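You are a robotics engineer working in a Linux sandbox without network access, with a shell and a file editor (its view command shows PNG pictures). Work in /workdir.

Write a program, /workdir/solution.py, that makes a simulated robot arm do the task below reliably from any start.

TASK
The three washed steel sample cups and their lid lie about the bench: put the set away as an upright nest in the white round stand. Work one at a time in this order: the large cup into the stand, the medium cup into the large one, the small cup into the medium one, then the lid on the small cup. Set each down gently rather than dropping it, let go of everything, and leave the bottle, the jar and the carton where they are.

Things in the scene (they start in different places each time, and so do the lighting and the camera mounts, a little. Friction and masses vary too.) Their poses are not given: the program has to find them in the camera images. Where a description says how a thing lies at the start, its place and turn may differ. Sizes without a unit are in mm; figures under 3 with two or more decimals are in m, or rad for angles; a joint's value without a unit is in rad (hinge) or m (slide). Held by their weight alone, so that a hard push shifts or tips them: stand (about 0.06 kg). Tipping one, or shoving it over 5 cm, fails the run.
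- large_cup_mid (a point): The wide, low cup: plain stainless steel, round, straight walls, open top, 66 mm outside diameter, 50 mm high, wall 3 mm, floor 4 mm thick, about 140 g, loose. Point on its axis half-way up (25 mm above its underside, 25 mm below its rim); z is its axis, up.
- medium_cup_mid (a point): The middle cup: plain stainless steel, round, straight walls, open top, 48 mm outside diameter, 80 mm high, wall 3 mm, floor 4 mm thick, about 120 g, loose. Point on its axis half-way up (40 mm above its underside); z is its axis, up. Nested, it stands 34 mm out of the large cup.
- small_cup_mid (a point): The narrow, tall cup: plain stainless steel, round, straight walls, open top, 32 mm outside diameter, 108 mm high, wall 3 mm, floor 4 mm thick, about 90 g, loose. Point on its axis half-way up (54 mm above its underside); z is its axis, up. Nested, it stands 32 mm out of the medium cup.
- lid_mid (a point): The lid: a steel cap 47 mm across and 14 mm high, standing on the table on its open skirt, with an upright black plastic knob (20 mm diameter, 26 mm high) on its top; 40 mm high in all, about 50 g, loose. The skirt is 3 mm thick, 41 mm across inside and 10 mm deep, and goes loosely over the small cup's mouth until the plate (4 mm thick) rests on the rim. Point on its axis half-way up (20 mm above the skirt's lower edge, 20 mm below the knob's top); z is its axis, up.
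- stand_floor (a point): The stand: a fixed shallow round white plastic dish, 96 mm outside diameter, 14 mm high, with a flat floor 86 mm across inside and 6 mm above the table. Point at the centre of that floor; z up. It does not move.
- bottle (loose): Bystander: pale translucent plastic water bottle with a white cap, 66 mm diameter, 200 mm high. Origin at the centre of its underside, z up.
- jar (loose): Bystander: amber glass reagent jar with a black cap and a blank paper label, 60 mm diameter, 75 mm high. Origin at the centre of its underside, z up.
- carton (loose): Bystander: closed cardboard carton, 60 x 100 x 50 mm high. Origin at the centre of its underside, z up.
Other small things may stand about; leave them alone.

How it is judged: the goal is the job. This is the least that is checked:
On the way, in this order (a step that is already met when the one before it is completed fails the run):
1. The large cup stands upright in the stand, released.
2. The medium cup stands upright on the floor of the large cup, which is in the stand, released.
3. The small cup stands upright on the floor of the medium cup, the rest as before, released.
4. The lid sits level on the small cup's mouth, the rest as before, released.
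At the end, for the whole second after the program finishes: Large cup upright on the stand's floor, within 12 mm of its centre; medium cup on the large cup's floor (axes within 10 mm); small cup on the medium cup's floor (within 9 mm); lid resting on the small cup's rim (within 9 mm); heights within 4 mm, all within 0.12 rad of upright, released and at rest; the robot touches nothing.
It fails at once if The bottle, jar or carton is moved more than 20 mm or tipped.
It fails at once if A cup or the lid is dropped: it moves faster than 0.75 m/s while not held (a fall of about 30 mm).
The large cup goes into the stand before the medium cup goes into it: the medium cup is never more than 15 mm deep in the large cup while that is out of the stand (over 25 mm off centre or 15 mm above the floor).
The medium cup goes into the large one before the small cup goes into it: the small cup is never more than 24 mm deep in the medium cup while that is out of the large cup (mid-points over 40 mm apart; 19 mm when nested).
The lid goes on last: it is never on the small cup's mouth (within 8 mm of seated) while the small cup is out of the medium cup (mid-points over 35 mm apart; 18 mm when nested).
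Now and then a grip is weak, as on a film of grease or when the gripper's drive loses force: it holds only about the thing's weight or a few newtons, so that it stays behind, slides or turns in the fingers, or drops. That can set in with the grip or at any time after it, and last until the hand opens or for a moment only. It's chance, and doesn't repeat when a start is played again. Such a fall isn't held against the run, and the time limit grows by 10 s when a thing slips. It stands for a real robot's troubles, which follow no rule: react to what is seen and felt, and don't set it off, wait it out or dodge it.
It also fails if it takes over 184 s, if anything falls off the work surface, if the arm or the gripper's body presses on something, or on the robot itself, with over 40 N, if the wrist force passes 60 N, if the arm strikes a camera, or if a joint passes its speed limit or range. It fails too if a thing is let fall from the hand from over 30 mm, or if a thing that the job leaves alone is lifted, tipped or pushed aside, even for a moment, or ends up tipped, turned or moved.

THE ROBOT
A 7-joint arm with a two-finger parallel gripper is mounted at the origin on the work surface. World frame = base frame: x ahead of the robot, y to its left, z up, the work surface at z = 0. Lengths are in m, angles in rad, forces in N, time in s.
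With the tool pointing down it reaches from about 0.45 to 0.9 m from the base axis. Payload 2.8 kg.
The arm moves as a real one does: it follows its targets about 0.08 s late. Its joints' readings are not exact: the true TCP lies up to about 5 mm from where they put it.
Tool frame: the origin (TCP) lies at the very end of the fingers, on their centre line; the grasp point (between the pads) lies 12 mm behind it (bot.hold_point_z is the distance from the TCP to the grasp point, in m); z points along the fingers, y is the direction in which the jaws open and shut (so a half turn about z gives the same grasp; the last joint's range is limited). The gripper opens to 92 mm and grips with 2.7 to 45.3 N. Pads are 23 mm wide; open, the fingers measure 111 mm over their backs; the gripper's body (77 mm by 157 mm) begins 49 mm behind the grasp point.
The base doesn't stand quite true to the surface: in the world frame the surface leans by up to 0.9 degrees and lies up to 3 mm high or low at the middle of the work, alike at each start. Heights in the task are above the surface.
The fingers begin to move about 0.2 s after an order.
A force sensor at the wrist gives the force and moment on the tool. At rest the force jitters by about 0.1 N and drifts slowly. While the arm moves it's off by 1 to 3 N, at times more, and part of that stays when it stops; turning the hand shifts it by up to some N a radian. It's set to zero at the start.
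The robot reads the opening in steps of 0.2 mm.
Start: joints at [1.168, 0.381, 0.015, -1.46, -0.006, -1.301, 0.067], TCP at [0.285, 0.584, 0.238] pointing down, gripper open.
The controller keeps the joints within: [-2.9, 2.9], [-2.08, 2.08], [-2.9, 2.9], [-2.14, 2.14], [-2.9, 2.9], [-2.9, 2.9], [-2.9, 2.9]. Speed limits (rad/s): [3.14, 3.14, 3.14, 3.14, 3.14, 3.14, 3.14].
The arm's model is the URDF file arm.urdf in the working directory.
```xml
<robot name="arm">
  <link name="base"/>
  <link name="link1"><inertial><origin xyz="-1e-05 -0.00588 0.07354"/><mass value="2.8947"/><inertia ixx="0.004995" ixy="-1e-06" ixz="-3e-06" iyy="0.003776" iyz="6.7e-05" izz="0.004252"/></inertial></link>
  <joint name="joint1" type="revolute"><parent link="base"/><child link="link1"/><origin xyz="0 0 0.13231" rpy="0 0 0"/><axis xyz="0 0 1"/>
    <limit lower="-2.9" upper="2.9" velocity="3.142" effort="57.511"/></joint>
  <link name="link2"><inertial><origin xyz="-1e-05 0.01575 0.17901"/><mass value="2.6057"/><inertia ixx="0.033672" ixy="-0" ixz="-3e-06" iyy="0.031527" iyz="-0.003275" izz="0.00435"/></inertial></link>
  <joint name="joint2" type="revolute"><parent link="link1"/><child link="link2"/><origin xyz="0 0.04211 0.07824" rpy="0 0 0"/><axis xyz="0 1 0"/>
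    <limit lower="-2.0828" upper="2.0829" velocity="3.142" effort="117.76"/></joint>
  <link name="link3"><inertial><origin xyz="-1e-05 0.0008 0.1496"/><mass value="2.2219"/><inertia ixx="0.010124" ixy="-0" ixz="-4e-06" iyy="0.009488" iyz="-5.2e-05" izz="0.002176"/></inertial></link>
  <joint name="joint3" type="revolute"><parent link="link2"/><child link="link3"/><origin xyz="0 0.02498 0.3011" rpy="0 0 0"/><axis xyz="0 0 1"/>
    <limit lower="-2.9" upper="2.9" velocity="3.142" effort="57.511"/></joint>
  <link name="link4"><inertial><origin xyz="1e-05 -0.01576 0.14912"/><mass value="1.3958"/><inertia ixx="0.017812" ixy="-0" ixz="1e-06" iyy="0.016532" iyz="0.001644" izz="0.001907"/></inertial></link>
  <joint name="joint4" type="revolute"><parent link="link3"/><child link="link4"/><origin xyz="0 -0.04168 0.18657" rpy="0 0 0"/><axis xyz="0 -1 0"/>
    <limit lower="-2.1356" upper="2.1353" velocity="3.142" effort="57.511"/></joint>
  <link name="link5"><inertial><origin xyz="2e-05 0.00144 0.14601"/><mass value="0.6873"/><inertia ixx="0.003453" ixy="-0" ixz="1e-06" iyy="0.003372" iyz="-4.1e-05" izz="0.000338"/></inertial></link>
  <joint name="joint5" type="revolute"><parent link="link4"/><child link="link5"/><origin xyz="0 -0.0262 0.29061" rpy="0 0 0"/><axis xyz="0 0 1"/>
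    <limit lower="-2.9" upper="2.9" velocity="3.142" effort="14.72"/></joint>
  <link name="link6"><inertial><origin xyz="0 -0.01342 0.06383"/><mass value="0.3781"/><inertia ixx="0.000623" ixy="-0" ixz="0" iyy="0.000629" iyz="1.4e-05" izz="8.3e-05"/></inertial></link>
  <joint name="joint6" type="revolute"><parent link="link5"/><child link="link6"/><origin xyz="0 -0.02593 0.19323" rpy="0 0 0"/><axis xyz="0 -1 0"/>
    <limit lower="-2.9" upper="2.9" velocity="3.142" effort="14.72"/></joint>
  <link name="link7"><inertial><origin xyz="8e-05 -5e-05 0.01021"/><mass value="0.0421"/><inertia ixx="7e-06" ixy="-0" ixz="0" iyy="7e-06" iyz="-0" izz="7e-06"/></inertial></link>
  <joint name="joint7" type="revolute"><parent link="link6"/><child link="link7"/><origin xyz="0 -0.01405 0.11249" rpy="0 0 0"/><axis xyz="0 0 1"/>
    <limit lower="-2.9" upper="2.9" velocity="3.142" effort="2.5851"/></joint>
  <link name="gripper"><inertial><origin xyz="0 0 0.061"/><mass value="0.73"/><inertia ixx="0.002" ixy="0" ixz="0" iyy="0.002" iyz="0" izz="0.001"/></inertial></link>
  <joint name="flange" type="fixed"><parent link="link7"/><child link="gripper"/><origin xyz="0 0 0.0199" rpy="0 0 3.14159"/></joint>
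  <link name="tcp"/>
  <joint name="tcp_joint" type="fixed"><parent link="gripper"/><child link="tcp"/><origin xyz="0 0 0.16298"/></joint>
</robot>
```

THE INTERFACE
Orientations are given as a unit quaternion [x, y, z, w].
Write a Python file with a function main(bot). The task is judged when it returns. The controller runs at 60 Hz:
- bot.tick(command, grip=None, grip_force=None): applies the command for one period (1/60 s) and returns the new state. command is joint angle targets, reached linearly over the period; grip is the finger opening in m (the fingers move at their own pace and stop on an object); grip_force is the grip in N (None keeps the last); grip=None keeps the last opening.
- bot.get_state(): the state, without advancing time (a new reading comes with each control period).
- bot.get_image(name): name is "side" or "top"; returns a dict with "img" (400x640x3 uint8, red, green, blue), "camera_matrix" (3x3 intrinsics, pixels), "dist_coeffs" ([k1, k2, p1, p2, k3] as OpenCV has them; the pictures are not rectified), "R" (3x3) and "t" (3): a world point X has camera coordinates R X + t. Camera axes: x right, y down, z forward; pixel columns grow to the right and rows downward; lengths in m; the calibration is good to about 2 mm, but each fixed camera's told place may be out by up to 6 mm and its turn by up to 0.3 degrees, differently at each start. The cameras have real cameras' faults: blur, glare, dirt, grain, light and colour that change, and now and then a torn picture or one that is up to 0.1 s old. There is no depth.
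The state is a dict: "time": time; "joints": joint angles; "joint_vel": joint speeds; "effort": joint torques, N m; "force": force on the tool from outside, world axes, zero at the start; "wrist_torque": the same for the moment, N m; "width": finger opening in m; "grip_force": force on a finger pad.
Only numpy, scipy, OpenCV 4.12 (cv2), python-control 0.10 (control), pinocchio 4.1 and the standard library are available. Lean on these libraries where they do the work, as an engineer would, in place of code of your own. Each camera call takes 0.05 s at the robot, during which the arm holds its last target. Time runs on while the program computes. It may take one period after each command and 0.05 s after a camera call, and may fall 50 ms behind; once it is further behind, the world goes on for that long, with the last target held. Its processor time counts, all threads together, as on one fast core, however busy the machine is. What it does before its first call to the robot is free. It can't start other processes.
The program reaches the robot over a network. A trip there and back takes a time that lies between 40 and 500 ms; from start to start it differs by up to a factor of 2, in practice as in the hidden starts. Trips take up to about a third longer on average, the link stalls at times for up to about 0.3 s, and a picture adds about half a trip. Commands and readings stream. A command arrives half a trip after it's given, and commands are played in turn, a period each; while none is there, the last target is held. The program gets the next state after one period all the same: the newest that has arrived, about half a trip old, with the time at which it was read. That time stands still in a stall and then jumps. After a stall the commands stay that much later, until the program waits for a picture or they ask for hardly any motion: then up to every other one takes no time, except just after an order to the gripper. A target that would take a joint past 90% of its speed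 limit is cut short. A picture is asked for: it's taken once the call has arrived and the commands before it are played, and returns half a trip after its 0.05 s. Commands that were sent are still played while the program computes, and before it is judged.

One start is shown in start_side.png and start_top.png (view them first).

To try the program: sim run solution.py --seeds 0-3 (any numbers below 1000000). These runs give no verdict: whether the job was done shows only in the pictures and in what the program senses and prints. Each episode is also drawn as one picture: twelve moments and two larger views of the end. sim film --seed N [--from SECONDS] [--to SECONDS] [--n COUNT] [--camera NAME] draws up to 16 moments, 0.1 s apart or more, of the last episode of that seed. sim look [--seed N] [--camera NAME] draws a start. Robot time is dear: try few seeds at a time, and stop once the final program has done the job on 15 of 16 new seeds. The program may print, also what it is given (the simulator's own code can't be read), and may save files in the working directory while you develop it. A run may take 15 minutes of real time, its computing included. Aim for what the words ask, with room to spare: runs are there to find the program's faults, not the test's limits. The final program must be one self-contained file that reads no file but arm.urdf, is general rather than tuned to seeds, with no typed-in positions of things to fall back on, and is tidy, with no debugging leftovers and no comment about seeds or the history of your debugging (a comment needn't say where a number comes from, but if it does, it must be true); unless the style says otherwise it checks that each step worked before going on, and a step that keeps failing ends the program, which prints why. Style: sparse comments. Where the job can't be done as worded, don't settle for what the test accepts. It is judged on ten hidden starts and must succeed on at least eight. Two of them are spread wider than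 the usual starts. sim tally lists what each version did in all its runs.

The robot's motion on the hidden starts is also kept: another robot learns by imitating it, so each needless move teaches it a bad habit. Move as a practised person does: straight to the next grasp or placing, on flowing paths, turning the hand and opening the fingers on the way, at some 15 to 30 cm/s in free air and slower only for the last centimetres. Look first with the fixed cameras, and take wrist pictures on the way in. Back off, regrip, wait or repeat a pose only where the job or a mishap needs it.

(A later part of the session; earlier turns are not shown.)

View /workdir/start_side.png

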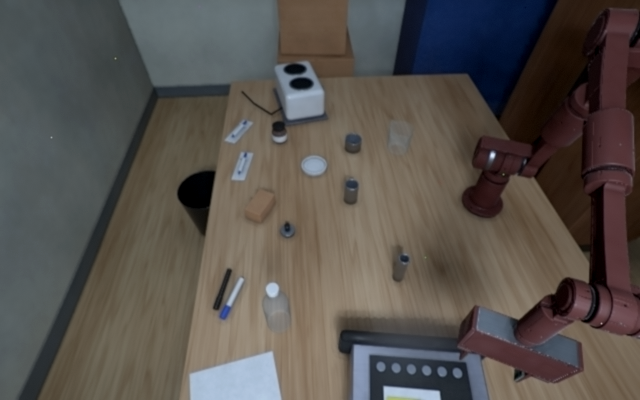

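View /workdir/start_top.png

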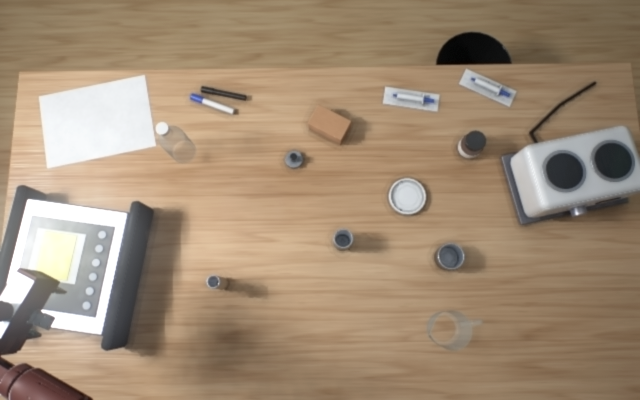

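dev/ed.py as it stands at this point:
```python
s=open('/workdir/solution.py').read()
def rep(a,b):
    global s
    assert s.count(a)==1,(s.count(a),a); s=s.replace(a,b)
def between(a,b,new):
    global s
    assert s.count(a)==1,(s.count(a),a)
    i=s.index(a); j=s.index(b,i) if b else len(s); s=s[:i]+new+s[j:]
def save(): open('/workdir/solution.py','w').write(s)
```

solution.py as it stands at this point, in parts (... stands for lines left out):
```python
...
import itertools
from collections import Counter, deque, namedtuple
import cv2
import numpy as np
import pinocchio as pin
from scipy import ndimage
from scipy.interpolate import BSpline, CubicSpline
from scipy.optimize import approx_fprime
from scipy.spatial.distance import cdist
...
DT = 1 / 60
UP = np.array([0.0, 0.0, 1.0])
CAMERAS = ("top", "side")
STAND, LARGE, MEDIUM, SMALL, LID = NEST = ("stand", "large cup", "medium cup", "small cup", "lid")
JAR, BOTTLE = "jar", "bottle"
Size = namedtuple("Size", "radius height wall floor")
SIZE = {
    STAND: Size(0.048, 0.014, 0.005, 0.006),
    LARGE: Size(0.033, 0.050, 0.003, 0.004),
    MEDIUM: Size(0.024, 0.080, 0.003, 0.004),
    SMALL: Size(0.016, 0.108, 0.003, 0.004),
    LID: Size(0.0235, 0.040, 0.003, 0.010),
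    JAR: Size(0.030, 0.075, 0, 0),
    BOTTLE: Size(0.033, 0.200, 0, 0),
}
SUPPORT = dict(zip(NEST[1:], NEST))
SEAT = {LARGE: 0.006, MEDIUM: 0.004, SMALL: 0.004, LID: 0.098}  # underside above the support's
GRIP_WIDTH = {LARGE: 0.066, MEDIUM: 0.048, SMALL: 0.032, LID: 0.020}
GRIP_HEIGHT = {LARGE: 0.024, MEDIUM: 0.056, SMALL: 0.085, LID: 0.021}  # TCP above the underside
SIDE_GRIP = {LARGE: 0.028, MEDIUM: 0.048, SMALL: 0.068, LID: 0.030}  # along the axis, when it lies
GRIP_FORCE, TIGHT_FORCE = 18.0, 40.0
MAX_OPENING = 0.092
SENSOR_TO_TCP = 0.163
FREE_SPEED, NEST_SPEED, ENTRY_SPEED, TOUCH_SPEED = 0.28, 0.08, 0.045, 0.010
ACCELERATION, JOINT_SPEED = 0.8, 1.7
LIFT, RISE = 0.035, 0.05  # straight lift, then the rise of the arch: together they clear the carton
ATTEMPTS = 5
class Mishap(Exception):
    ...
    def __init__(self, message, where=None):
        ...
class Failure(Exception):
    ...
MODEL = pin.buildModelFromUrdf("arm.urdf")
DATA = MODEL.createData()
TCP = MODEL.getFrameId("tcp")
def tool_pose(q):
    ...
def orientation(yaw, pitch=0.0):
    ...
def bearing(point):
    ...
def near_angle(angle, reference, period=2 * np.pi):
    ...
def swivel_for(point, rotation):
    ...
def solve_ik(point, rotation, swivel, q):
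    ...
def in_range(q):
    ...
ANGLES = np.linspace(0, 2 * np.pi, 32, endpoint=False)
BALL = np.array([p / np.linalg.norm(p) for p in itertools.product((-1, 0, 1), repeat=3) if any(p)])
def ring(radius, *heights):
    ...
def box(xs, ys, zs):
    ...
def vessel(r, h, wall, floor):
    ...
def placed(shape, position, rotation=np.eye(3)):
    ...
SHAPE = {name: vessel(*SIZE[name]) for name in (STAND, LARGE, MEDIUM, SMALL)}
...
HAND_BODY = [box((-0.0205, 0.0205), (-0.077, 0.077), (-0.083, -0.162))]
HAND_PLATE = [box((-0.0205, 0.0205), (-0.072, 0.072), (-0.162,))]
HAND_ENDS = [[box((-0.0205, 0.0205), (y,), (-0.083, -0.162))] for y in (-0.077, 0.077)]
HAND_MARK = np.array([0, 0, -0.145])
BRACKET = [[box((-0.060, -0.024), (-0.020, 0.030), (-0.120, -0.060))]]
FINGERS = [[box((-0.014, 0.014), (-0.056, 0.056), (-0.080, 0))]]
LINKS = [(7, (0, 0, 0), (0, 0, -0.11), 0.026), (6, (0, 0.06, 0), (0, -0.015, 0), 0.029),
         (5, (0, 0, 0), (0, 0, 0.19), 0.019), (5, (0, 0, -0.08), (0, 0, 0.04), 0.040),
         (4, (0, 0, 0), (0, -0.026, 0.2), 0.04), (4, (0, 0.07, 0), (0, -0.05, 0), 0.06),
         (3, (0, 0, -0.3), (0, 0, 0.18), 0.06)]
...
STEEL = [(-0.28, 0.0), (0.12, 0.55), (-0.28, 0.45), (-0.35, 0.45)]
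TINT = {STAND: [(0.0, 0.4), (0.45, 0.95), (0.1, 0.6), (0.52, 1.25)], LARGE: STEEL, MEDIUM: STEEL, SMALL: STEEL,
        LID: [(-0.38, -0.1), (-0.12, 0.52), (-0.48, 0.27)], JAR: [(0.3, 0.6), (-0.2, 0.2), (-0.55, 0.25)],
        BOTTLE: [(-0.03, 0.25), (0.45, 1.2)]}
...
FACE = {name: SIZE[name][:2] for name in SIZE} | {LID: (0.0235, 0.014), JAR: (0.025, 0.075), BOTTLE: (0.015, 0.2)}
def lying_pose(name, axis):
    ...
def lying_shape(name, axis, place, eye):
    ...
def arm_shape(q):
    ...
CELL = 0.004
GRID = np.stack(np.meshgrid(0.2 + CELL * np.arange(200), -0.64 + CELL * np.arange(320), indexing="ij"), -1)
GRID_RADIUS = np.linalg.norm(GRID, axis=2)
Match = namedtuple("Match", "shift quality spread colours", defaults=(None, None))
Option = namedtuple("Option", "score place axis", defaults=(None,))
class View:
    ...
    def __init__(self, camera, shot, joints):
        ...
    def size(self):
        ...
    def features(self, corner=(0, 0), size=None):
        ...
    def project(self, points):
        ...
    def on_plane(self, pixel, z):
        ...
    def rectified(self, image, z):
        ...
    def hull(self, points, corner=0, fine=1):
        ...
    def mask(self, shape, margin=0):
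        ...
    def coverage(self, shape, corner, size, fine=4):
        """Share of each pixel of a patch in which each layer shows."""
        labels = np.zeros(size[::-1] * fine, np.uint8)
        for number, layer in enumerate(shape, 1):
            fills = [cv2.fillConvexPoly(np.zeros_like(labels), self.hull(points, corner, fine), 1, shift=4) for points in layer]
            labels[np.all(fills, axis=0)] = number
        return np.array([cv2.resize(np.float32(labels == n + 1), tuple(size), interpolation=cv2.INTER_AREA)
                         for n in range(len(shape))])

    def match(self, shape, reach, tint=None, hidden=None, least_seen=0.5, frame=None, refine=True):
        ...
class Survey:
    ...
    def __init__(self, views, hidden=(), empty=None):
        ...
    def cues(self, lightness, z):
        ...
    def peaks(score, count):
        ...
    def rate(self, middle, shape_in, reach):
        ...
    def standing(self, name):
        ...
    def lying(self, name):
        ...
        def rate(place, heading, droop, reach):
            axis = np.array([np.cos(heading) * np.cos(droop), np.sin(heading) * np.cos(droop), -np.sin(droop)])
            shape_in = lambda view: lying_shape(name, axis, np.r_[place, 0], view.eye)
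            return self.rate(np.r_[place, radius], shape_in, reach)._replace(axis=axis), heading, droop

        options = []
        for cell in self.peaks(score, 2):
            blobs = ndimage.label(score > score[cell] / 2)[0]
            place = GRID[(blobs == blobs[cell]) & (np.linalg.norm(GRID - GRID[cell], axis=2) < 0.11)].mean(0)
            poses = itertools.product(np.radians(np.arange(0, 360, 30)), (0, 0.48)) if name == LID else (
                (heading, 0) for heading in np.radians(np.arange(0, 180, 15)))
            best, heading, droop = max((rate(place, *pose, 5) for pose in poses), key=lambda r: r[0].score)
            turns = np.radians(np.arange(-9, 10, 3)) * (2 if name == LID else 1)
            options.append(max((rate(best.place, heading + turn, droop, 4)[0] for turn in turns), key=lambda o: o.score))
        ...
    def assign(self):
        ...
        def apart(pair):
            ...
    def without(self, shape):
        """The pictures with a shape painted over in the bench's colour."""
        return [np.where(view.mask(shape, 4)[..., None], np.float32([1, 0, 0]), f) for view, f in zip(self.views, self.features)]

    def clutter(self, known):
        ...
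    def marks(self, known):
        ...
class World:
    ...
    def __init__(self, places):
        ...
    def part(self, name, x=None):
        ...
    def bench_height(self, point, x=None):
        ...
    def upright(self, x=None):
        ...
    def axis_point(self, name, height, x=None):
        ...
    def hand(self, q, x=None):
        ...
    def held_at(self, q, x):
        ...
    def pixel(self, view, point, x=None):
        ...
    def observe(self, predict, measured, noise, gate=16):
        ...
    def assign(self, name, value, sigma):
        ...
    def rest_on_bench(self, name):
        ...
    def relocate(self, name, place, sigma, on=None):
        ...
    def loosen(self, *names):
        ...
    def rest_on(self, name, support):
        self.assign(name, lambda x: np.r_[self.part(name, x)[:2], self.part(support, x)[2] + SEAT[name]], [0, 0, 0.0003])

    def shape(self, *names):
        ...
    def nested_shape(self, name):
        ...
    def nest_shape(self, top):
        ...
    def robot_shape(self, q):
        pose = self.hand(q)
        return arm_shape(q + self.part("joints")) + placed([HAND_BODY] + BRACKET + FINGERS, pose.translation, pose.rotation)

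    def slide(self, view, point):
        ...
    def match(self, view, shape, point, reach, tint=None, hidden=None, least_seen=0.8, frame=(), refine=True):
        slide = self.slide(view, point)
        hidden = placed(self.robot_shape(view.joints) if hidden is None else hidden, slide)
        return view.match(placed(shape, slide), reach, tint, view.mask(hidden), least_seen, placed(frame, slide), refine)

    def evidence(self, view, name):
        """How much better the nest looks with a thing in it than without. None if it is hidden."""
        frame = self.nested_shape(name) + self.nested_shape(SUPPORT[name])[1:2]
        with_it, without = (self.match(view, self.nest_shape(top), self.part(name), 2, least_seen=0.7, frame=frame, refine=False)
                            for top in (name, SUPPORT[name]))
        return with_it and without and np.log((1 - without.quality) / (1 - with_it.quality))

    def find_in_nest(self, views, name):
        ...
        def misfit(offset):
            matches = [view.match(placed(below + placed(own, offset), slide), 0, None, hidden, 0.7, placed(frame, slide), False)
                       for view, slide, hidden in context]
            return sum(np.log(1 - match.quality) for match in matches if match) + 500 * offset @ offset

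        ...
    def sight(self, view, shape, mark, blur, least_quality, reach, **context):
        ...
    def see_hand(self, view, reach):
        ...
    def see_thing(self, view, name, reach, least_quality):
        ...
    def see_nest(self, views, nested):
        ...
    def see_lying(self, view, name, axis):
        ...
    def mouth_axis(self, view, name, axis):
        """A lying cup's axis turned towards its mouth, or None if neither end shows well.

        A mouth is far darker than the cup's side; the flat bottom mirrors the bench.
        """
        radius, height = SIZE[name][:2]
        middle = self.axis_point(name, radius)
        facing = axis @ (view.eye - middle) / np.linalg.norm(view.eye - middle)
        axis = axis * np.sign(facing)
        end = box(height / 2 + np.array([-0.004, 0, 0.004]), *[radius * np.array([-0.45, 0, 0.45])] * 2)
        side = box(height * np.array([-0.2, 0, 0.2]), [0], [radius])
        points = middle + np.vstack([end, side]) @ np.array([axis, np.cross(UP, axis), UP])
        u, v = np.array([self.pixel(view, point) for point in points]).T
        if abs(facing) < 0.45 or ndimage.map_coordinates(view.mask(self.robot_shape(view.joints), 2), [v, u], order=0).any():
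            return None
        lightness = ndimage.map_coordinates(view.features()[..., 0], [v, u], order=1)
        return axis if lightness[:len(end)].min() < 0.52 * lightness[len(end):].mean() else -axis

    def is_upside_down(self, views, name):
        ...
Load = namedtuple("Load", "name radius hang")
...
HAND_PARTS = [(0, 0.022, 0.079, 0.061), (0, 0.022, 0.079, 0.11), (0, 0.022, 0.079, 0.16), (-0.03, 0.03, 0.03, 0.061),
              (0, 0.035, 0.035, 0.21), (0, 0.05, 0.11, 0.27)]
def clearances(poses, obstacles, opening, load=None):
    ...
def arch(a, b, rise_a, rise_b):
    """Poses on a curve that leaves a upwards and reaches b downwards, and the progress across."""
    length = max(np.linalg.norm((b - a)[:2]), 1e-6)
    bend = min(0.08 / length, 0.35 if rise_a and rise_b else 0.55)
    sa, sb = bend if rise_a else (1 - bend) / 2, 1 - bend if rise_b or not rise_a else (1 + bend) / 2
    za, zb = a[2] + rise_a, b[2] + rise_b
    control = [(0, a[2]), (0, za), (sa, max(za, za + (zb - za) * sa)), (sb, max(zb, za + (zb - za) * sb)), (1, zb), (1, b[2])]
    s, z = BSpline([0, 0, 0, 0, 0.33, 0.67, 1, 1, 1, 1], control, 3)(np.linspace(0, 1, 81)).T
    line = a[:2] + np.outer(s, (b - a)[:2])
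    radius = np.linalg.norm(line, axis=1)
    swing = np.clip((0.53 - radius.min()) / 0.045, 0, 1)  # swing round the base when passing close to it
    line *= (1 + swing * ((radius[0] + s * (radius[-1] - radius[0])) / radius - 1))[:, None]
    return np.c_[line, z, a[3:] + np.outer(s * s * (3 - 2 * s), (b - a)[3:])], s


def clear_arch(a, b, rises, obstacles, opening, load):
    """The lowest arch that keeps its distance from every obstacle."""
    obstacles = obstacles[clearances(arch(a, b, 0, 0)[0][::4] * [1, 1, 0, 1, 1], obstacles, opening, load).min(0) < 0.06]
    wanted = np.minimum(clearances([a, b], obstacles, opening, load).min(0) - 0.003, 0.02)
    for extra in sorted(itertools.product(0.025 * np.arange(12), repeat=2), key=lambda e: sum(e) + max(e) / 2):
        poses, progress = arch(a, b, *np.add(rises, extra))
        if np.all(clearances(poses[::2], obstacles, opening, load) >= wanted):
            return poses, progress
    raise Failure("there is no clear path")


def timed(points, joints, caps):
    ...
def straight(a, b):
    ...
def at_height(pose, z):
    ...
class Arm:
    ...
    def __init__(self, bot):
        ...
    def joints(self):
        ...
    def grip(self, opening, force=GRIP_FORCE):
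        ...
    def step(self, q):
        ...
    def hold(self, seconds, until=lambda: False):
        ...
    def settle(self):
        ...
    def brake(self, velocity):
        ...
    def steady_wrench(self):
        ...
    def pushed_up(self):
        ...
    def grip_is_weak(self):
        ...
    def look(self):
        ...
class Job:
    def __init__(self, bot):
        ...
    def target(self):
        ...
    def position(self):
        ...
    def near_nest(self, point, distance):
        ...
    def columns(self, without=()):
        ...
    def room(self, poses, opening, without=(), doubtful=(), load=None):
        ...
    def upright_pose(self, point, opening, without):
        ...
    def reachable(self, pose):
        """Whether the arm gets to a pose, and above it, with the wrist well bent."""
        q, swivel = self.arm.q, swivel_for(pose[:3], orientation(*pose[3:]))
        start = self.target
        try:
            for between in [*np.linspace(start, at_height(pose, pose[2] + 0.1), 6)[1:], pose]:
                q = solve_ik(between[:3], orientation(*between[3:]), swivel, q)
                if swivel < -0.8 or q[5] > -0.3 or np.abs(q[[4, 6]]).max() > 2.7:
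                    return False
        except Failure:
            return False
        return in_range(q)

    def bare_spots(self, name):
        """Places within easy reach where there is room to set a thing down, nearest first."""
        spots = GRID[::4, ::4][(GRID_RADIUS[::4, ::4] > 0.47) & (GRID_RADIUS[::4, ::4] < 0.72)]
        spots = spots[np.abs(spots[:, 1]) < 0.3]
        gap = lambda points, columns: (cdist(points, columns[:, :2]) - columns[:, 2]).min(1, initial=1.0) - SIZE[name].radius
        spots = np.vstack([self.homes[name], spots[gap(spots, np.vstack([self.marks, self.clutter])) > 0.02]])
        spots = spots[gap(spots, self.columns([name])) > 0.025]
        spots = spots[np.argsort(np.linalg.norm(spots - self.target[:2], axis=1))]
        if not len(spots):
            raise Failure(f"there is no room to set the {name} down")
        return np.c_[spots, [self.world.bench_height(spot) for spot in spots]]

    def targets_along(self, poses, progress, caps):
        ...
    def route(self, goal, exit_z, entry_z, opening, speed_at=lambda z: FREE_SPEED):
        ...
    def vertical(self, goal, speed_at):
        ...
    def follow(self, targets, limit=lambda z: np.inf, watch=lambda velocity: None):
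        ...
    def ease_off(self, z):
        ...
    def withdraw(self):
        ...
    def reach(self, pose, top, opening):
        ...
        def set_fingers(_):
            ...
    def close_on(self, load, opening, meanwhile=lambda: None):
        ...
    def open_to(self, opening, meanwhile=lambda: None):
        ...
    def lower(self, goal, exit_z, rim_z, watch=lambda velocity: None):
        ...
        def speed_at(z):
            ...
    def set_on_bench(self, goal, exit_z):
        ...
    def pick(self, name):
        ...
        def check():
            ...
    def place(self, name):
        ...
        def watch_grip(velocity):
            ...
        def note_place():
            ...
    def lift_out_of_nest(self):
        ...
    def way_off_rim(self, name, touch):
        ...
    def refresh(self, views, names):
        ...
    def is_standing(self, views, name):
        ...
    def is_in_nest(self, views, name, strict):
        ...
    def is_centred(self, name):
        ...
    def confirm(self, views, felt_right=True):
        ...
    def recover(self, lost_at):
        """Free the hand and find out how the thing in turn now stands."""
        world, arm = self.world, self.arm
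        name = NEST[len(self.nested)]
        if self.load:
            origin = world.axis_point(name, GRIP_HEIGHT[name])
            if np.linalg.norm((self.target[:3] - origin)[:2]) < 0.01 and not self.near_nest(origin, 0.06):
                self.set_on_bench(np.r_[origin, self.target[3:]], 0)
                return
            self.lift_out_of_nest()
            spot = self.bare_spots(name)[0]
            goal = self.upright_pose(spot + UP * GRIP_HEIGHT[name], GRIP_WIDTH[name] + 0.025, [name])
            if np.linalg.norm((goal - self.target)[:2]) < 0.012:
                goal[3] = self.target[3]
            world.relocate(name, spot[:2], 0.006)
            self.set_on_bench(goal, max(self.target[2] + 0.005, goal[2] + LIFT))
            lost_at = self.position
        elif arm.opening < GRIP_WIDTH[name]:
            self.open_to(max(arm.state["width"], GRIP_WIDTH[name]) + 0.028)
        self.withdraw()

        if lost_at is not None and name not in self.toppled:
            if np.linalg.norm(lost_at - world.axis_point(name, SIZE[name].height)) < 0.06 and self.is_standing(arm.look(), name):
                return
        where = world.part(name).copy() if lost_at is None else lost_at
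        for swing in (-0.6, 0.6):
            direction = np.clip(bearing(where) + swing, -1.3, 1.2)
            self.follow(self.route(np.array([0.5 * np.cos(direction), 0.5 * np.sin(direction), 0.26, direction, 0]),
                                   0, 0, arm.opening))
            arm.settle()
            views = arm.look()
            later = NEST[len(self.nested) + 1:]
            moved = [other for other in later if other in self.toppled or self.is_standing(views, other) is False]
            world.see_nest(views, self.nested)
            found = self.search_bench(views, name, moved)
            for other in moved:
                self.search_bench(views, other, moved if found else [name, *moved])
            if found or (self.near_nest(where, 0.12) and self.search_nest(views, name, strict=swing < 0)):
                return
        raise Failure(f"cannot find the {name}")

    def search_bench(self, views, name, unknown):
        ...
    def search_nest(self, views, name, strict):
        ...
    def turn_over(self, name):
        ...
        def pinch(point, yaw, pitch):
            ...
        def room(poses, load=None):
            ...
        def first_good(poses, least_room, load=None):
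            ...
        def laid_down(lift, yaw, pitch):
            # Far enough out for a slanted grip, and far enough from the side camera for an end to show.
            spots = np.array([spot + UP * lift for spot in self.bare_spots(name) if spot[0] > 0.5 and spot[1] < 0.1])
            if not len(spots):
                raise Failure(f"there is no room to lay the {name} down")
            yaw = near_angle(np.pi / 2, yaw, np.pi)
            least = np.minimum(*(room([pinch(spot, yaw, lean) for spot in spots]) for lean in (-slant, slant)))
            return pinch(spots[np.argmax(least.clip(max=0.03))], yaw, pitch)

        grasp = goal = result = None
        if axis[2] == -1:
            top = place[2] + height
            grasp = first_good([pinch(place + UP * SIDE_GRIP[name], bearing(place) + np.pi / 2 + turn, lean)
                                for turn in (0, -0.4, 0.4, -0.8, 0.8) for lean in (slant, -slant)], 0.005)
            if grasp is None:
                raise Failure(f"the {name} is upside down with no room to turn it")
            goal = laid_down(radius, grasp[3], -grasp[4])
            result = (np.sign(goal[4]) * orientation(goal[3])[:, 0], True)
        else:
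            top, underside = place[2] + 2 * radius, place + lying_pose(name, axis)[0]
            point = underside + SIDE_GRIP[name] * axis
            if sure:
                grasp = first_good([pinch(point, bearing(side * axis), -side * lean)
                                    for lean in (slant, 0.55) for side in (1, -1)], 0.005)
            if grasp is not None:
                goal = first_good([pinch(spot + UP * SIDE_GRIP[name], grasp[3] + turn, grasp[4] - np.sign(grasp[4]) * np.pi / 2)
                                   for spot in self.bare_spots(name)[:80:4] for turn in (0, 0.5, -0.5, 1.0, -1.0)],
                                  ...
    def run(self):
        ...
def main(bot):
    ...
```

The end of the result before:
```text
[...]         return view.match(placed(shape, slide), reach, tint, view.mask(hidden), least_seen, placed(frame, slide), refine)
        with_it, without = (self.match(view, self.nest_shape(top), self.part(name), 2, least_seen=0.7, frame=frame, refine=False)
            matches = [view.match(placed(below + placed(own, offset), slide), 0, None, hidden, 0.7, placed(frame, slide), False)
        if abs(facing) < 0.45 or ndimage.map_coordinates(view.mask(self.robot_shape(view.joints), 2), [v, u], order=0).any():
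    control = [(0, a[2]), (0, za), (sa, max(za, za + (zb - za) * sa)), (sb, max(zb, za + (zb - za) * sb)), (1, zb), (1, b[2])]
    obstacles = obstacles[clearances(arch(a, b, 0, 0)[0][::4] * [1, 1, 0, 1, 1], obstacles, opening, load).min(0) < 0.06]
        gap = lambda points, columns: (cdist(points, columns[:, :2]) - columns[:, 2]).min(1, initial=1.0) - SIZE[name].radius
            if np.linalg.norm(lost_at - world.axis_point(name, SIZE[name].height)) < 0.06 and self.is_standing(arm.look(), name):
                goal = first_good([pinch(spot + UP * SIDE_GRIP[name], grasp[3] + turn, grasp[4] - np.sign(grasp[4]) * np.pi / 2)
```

```bash
cd /workdir; python - <<'E'
import sys; sys.path.insert(0,'dev')
from ed import *
rep("self.hull(points, corner, fine), 1, shift=4) for points in layer]","self.hull(points, corner, fine), 1, shift=4)\n                     for points in layer]")
rep("            options.append(max((rate(best.place, heading + turn, droop, 4)[0] for turn in turns), key=lambda o: o.score))","            refined = [rate(best.place, heading + turn, droop, 4)[0] for turn in turns]\n            options.append(max(refined, key=lambda option: option.score))")
rep("np.float32([1, 0, 0]), f) for view","np.float32([1, 0, 0]), f)\n                for view")
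rep("self.part(support, x)[2] + SEAT[name]], [0, 0, 0.0003])","self.part(support, x)[2] + SEAT[name]],\n                    [0, 0, 0.0003])")
rep('''        return arm_shape(q + self.part("joints")) + placed([HAND_BODY] + BRACKET + FINGERS, pose.translation, pose.rotation)''','''        hand = placed([HAND_BODY] + BRACKET + FINGERS, pose.translation, pose.rotation)
        return arm_shape(q + self.part("joints")) + hand''')
rep('''        return view.match(placed(shape, slide), reach, tint, view.mask(hidden), least_seen, placed(frame, slide), refine)''','''        shape, frame = placed(shape, slide), placed(frame, slide)
        return view.match(shape, reach, tint, view.mask(hidden), least_seen, frame, refine)''')
rep("self.part(name), 2, least_seen=0.7, frame=frame, refine=False)\n                            for top","self.part(name), 2, least_seen=0.7, frame=frame,\n                                       refine=False) for top")
rep('''            matches = [view.match(placed(below + placed(own, offset), slide), 0, None, hidden, 0.7, placed(frame, slide), False)
''','''            shape = below + placed(own, offset)
            matches = [view.match(placed(shape, slide), 0, None, hidden, 0.7, placed(frame, slide), refine=False)
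''')
rep("        if abs(facing) < 0.45 or ndimage.map_coordinates(view.mask(self.robot_shape(view.joints), 2), [v, u], order=0).any():","        hidden = view.mask(self.robot_shape(view.joints), 2)\n        if abs(facing) < 0.45 or ndimage.map_coordinates(hidden, [v, u], order=0).any():")
rep("(sb, max(zb, za + (zb - za) * sb)), (1, zb)","(sb, max(zb, za + (zb - za) * sb)),\n               (1, zb)")
rep("    obstacles = obstacles[clearances(arch(a, b, 0, 0)[0][::4] * [1, 1, 0, 1, 1], obstacles, opening, load).min(0) < 0.06]","    track = arch(a, b, 0, 0)[0][::4] * [1, 1, 0, 1, 1]\n    obstacles = obstacles[clearances(track, obstacles, opening, load).min(0) < 0.06]")
between("        spots = GRID[::4, ::4][(GRID_RADIUS","        spots = np.vstack([self.homes",'''        def gap(points, columns):
            return (cdist(points, columns[:, :2]) - columns[:, 2]).min(1, initial=1.0) - SIZE[name].radius

        spots = GRID[::4, ::4][((GRID_RADIUS > 0.47) & (GRID_RADIUS < 0.72) & (np.abs(GRID[..., 1]) < 0.3))[::4, ::4]]
''')
rep('''            if np.linalg.norm(lost_at - world.axis_point(name, SIZE[name].height)) < 0.06 and self.is_standing(arm.look(), name):
''','''            stayed_behind = np.linalg.norm(lost_at - world.axis_point(name, SIZE[name].height)) < 0.06
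            if stayed_behind and self.is_standing(arm.look(), name):
''')
rep('''                goal = first_good([pinch(spot + UP * SIDE_GRIP[name], grasp[3] + turn, grasp[4] - np.sign(grasp[4]) * np.pi / 2)
''','''                pitch = grasp[4] - np.sign(grasp[4]) * np.pi / 2
                goal = first_good([pinch(spot + UP * SIDE_GRIP[name], grasp[3] + turn, pitch)
''')
rep('''        q, swivel = self.arm.q, swivel_for(pose[:3], orientation(*pose[3:]))
        start = self.target
''','''        start, q, swivel = self.target, self.arm.q, swivel_for(pose[:3], orientation(*pose[3:]))
        if swivel < -0.6:
            return False
''')
rep("if swivel < -0.8 or q[5]","if q[5]")
save()
E
awk 'length>120' solution.py; sed -n 1,130p solution.py; sed -n 150,270p solution.py; python dev/fake.py turn 1
```

```text
"""Nest three steel cups and their lid in the stand.

Things are found by matching rendered models in the two fixed cameras. A Kalman filter that
also sees the hand ties cameras, arm and bench together; wrist force ends each set-down.
"""
import itertools
from collections import Counter, deque, namedtuple

import cv2
import numpy as np
import pinocchio as pin
from scipy import ndimage
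from scipy.interpolate import BSpline, CubicSpline
from scipy.optimize import approx_fprime
from scipy.spatial.distance import cdist

cv2.setNumThreads(1)

DT = 1 / 60
UP = np.array([0.0, 0.0, 1.0])
CAMERAS = ("top", "side")

STAND, LARGE, MEDIUM, SMALL, LID = NEST = ("stand", "large cup", "medium cup", "small cup", "lid")
JAR, BOTTLE = "jar", "bottle"
Size = namedtuple("Size", "radius height wall floor")
SIZE = {
    STAND: Size(0.048, 0.014, 0.005, 0.006),
    LARGE: Size(0.033, 0.050, 0.003, 0.004),
    MEDIUM: Size(0.024, 0.080, 0.003, 0.004),
    SMALL: Size(0.016, 0.108, 0.003, 0.004),
    LID: Size(0.0235, 0.040, 0.003, 0.010),
    JAR: Size(0.030, 0.075, 0, 0),
    BOTTLE: Size(0.033, 0.200, 0, 0),
}
SUPPORT = dict(zip(NEST[1:], NEST))
SEAT = {LARGE: 0.006, MEDIUM: 0.004, SMALL: 0.004, LID: 0.098}  # underside above the support's
GRIP_WIDTH = {LARGE: 0.066, MEDIUM: 0.048, SMALL: 0.032, LID: 0.020}
GRIP_HEIGHT = {LARGE: 0.024, MEDIUM: 0.056, SMALL: 0.085, LID: 0.021}  # TCP above the underside
SIDE_GRIP = {LARGE: 0.028, MEDIUM: 0.048, SMALL: 0.068, LID: 0.030}  # along the axis, when it lies
GRIP_FORCE, TIGHT_FORCE = 18.0, 40.0
MAX_OPENING = 0.092
SENSOR_TO_TCP = 0.163

FREE_SPEED, NEST_SPEED, ENTRY_SPEED, TOUCH_SPEED = 0.28, 0.08, 0.045, 0.010
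ACCELERATION, JOINT_SPEED = 0.8, 1.7
LIFT, RISE = 0.035, 0.05  # straight lift, then the rise of the arch: together they clear the carton
ATTEMPTS = 5


class Mishap(Exception):
    """A step went wrong and may be tried again. If a thing was lost, `where` is the hand's place then."""

    def __init__(self, message, where=None):
        super().__init__(message)
        self.where = where


class Failure(Exception):
    """The job cannot go on."""


# ---------------------------------------------------------------- kinematics

MODEL = pin.buildModelFromUrdf("arm.urdf")
DATA = MODEL.createData()
TCP = MODEL.getFrameId("tcp")


def tool_pose(q):
    pin.framesForwardKinematics(MODEL, DATA, q)
    return DATA.oMf[TCP].copy()


def orientation(yaw, pitch=0.0):
    """Tool pointing down with its x axis at the bearing yaw, then pitched about the jaw axis."""
    (c, s), (cp, sp) = ((np.cos(a), np.sin(a)) for a in (yaw, pitch))
    return np.array([[c * cp, s, c * sp], [s * cp, -c, s * sp], [sp, 0, -cp]])


def bearing(point):
    return np.arctan2(point[1], point[0])


def near_angle(angle, reference, period=2 * np.pi):
    return reference + (angle - reference + period / 2) % period - period / 2


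def swivel_for(point, rotation):
    """Joint 3 angle that keeps the elbow off its limit when the wrist is close to the shoulder."""
    wrist = point - 0.295 * rotation[:, 2]
    return -np.clip(14.5 * (0.496 - np.linalg.norm(wrist - 0.2105 * UP)), 0, 1.5)


def solve_ik(point, rotation, swivel, q):
    for _ in range(20):
        pose = tool_pose(q)
        error = np.r_[point - pose.translation, pin.log3(rotation @ pose.rotation.T), swivel - q[2]]
        if np.abs(error).max() < 5e-5:
            return q
        J = pin.computeFrameJacobian(MODEL, DATA, q, TCP, pin.LOCAL_WORLD_ALIGNED)
        step = np.linalg.solve(np.vstack([J, np.eye(7)[2]]), error)
        q = q + step / max(1, np.abs(step).max() / 0.4)
    raise Failure(f"the arm cannot reach {point.round(3)}")


def in_range(q):
    return np.all(np.abs(q) < MODEL.upperPositionLimit - 0.01)


# ---------------------------------------------------------------- shapes
# A shape is a list of layers, back to front. A layer is a list of point sets, and covers
# the part of a picture that all their convex hulls share.

ANGLES = np.linspace(0, 2 * np.pi, 32, endpoint=False)
BALL = np.array([p / np.linalg.norm(p) for p in itertools.product((-1, 0, 1), repeat=3) if any(p)])


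def ring(radius, *heights):
    return np.vstack([np.c_[radius * np.cos(ANGLES), radius * np.sin(ANGLES), np.full(len(ANGLES), z)]
                      for z in heights])


def box(xs, ys, zs):
    return np.array(list(itertools.product(xs, ys, zs)), float)


def vessel(r, h, wall, floor):
    mouth = ring(r - wall, h)
    return [[ring(r, 0, h)], [ring(r, h)], [mouth], [mouth, ring(r - wall, floor)]]

         (3, (0, 0, -0.3), (0, 0, 0.18), 0.06)]

# Typical (lightness, blueness) of each layer against the bench.
STEEL = [(-0.28, 0.0), (0.12, 0.55), (-0.28, 0.45), (-0.35, 0.45)]
TINT = {STAND: [(0.0, 0.4), (0.45, 0.95), (0.1, 0.6), (0.52, 1.25)], LARGE: STEEL, MEDIUM: STEEL, SMALL: STEEL,
        LID: [(-0.38, -0.1), (-0.12, 0.52), (-0.48, 0.27)], JAR: [(0.3, 0.6), (-0.2, 0.2), (-0.55, 0.25)],
        BOTTLE: [(-0.03, 0.25), (0.45, 1.2)]}
# Radius and height of the round face by which each thing is first spotted.
FACE = {name: SIZE[name][:2] for name in SIZE} | {LID: (0.0235, 0.014), JAR: (0.025, 0.075), BOTTLE: (0.015, 0.2)}


def lying_pose(name, axis):
    """Position and rotation of a toppled thing whose middle is above the origin."""
    across = np.cross(UP, axis) / np.hypot(*axis[:2])
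    rotation = np.c_[np.cross(across, axis), across, axis]
    lowest = min((layer[0] @ rotation[2]).min() for layer in SHAPE[name])
    return np.r_[-axis[:2] * SIZE[name].height / 2, -lowest], rotation


def lying_shape(name, axis, place, eye):
    """Shape and tint of a toppled thing. A cup's last layer is the end that faces the eye."""
    r, h, wall, _ = SIZE[name]
    top_shows = axis @ (eye - place) > 0
    if name == LID:
        skirt, plate, knob = SHAPE[LID]
        shape = [skirt, plate, knob] if top_shows else [knob, skirt, [ring(r - wall, 0)]]
        tint = [(-0.2, 0.45), (-0.3, 0.1), (-0.55, 0.2)] if top_shows else [(-0.55, 0.2), (-0.2, 0.45), (-0.45, 0.1)]
    else:
        end = h * top_shows
        shape = [[ring(r, 0, h)], [ring(0.5 * r, 0, h)], [ring(r, end)], [ring(r - wall, end)]]
        tint = [(-0.42, 0.2), (-0.1, 0.6), (-0.3, 0.2), (-0.45, 0.1)]
    position, rotation = lying_pose(name, axis)
    return placed(shape, place + position, rotation), tint


def arm_shape(q):
    tool_pose(q)
    return [[np.vstack([BALL * radius + DATA.oMi[joint].act(np.array(end, float)) for end in (a, b)])]
            for joint, a, b, radius in LINKS]


# ---------------------------------------------------------------- vision

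CELL = 0.004
GRID = np.stack(np.meshgrid(0.2 + CELL * np.arange(200), -0.64 + CELL * np.arange(320), indexing="ij"), -1)
GRID_RADIUS = np.linalg.norm(GRID, axis=2)
Match = namedtuple("Match", "shift quality spread colours", defaults=(None, None))
Option = namedtuple("Option", "score place axis", defaults=(None,))


class View:
    """One picture, the joint readings that go with it, and colours relative to the bench's."""

    def __init__(self, camera, shot, joints):
        self.camera, self.img, self.joints = camera, shot["img"], joints
        self.K, self.dist, R, self.t = (np.array(shot[k], float) for k in ("camera_matrix", "dist_coeffs", "R", "t"))
        self.rvec, self.eye = cv2.Rodrigues(R)[0], -R.T @ self.t
        spots = GRID[45:140:5, 75:245:5].reshape(-1, 2)
        u, v = np.clip(self.project(np.c_[spots, np.zeros(len(spots))]).astype(int), 0, self.size - 1).T
        bench = np.maximum(np.median(self.img[v, u], axis=0), 2)
        self.mix = np.array([[1 / 3, 1 / 3, 1 / 3], [-2, 0, 2], [2, -4, 2]]) / bench

    @property
    def size(self):
        return np.array(self.img.shape[1::-1])

    def features(self, corner=(0, 0), size=None):
        """Lightness, blueness and redness of a patch."""
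        size = self.size if size is None else size
        patch = cv2.getRectSubPix(self.img, tuple(size), tuple(corner + (size - 1) / 2), patchType=cv2.CV_32F)
        return cv2.transform(patch, self.mix)

    def project(self, points):
        return cv2.projectPoints(points.reshape(-1, 3), self.rvec, self.t, self.K, self.dist)[0].reshape(-1, 2)

    def on_plane(self, pixel, z):
        ray = cv2.undistortPoints(pixel.reshape(1, 1, 2), self.K, self.dist).ravel()
        ray = cv2.Rodrigues(self.rvec)[0].T @ np.r_[ray, 1]
        return self.eye + ray * (z - self.eye[2]) / ray[2]

    def rectified(self, image, z):
        """The image resampled on GRID at height z."""
        rows, cols = GRID.shape[0] // 8, GRID.shape[1] // 8
        coarse = GRID.reshape(rows, 8, cols, 8, 2).mean((1, 3)).reshape(-1, 2)
        pixels = self.project(np.c_[coarse, np.full(len(coarse), z)]).reshape(rows, cols, 2)
        lookup = cv2.resize(pixels.astype(np.float32), GRID.shape[1::-1])
        return cv2.remap(image, lookup, None, cv2.INTER_LINEAR, borderMode=cv2.BORDER_REPLICATE)

    def hull(self, points, corner=0, fine=1):
        """Outline in the fixed-point pixels of a patch enlarged `fine` times."""
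        pixels = ((self.project(points) - corner + 0.5) * fine - 0.5).clip(-5000, 5000)
        return cv2.convexHull(np.round(pixels * 16).astype(np.int32))

    def mask(self, shape, margin=0):
        mask = np.zeros(self.size[::-1], np.uint8)
        for layer in shape:
            cv2.fillConvexPoly(mask, self.hull(layer[0]), 1, shift=4)
        return cv2.dilate(mask, np.ones((2 * margin + 1,) * 2)) > 0

    def coverage(self, shape, corner, size, fine=4):
        """Share of each pixel of a patch in which each layer shows."""
        labels = np.zeros(size[::-1] * fine, np.uint8)
        for number, layer in enumerate(shape, 1):
            fills = [cv2.fillConvexPoly(np.zeros_like(labels), self.hull(points, corner, fine), 1, shift=4)
                     for points in layer]
            labels[np.all(fills, axis=0)] = number
        return np.array([cv2.resize(np.float32(labels == n + 1), tuple(size), interpolation=cv2.INTER_AREA)
                         for n in range(len(shape))])

    def match(self, shape, reach, tint=None, hidden=None, least_seen=0.5, frame=None, refine=True):
        """Pixel shift at which the shape, with free layer colours, best explains the picture.

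        The quality is the share of the variance in and around the shape (or the frame) that is
        explained, less what contradicts the tint. None if the mask `hidden` covers too much.
        """
        pixels = self.project(np.vstack([layer[0] for layer in frame or shape]))
        corner = np.floor(pixels.min(0)).astype(int) - 4
        size = np.ceil(pixels.max(0)).astype(int) + 5 - corner
        cover = self.coverage(shape, corner, size)
        own = (self.coverage(frame, corner, size, 2) if frame else cover).sum(0) > 0.3
        blocked = np.zeros(self.size[::-1], bool) if hidden is None else hidden
13 small cup [ 0.39 -0.31] 5.4 0 the joints' ranges do not allow going to [ 0.44 -0.29  0.06] set_on_bench
21 stuck [ 0.39 -0.39] [ 0.5  -0.16 -0.  ]
Counter({1: 69, 0: 45, 3: 3, 'fail': 1, 'stuck': 1, 2: 1}) [ 1.72 15.16]
```

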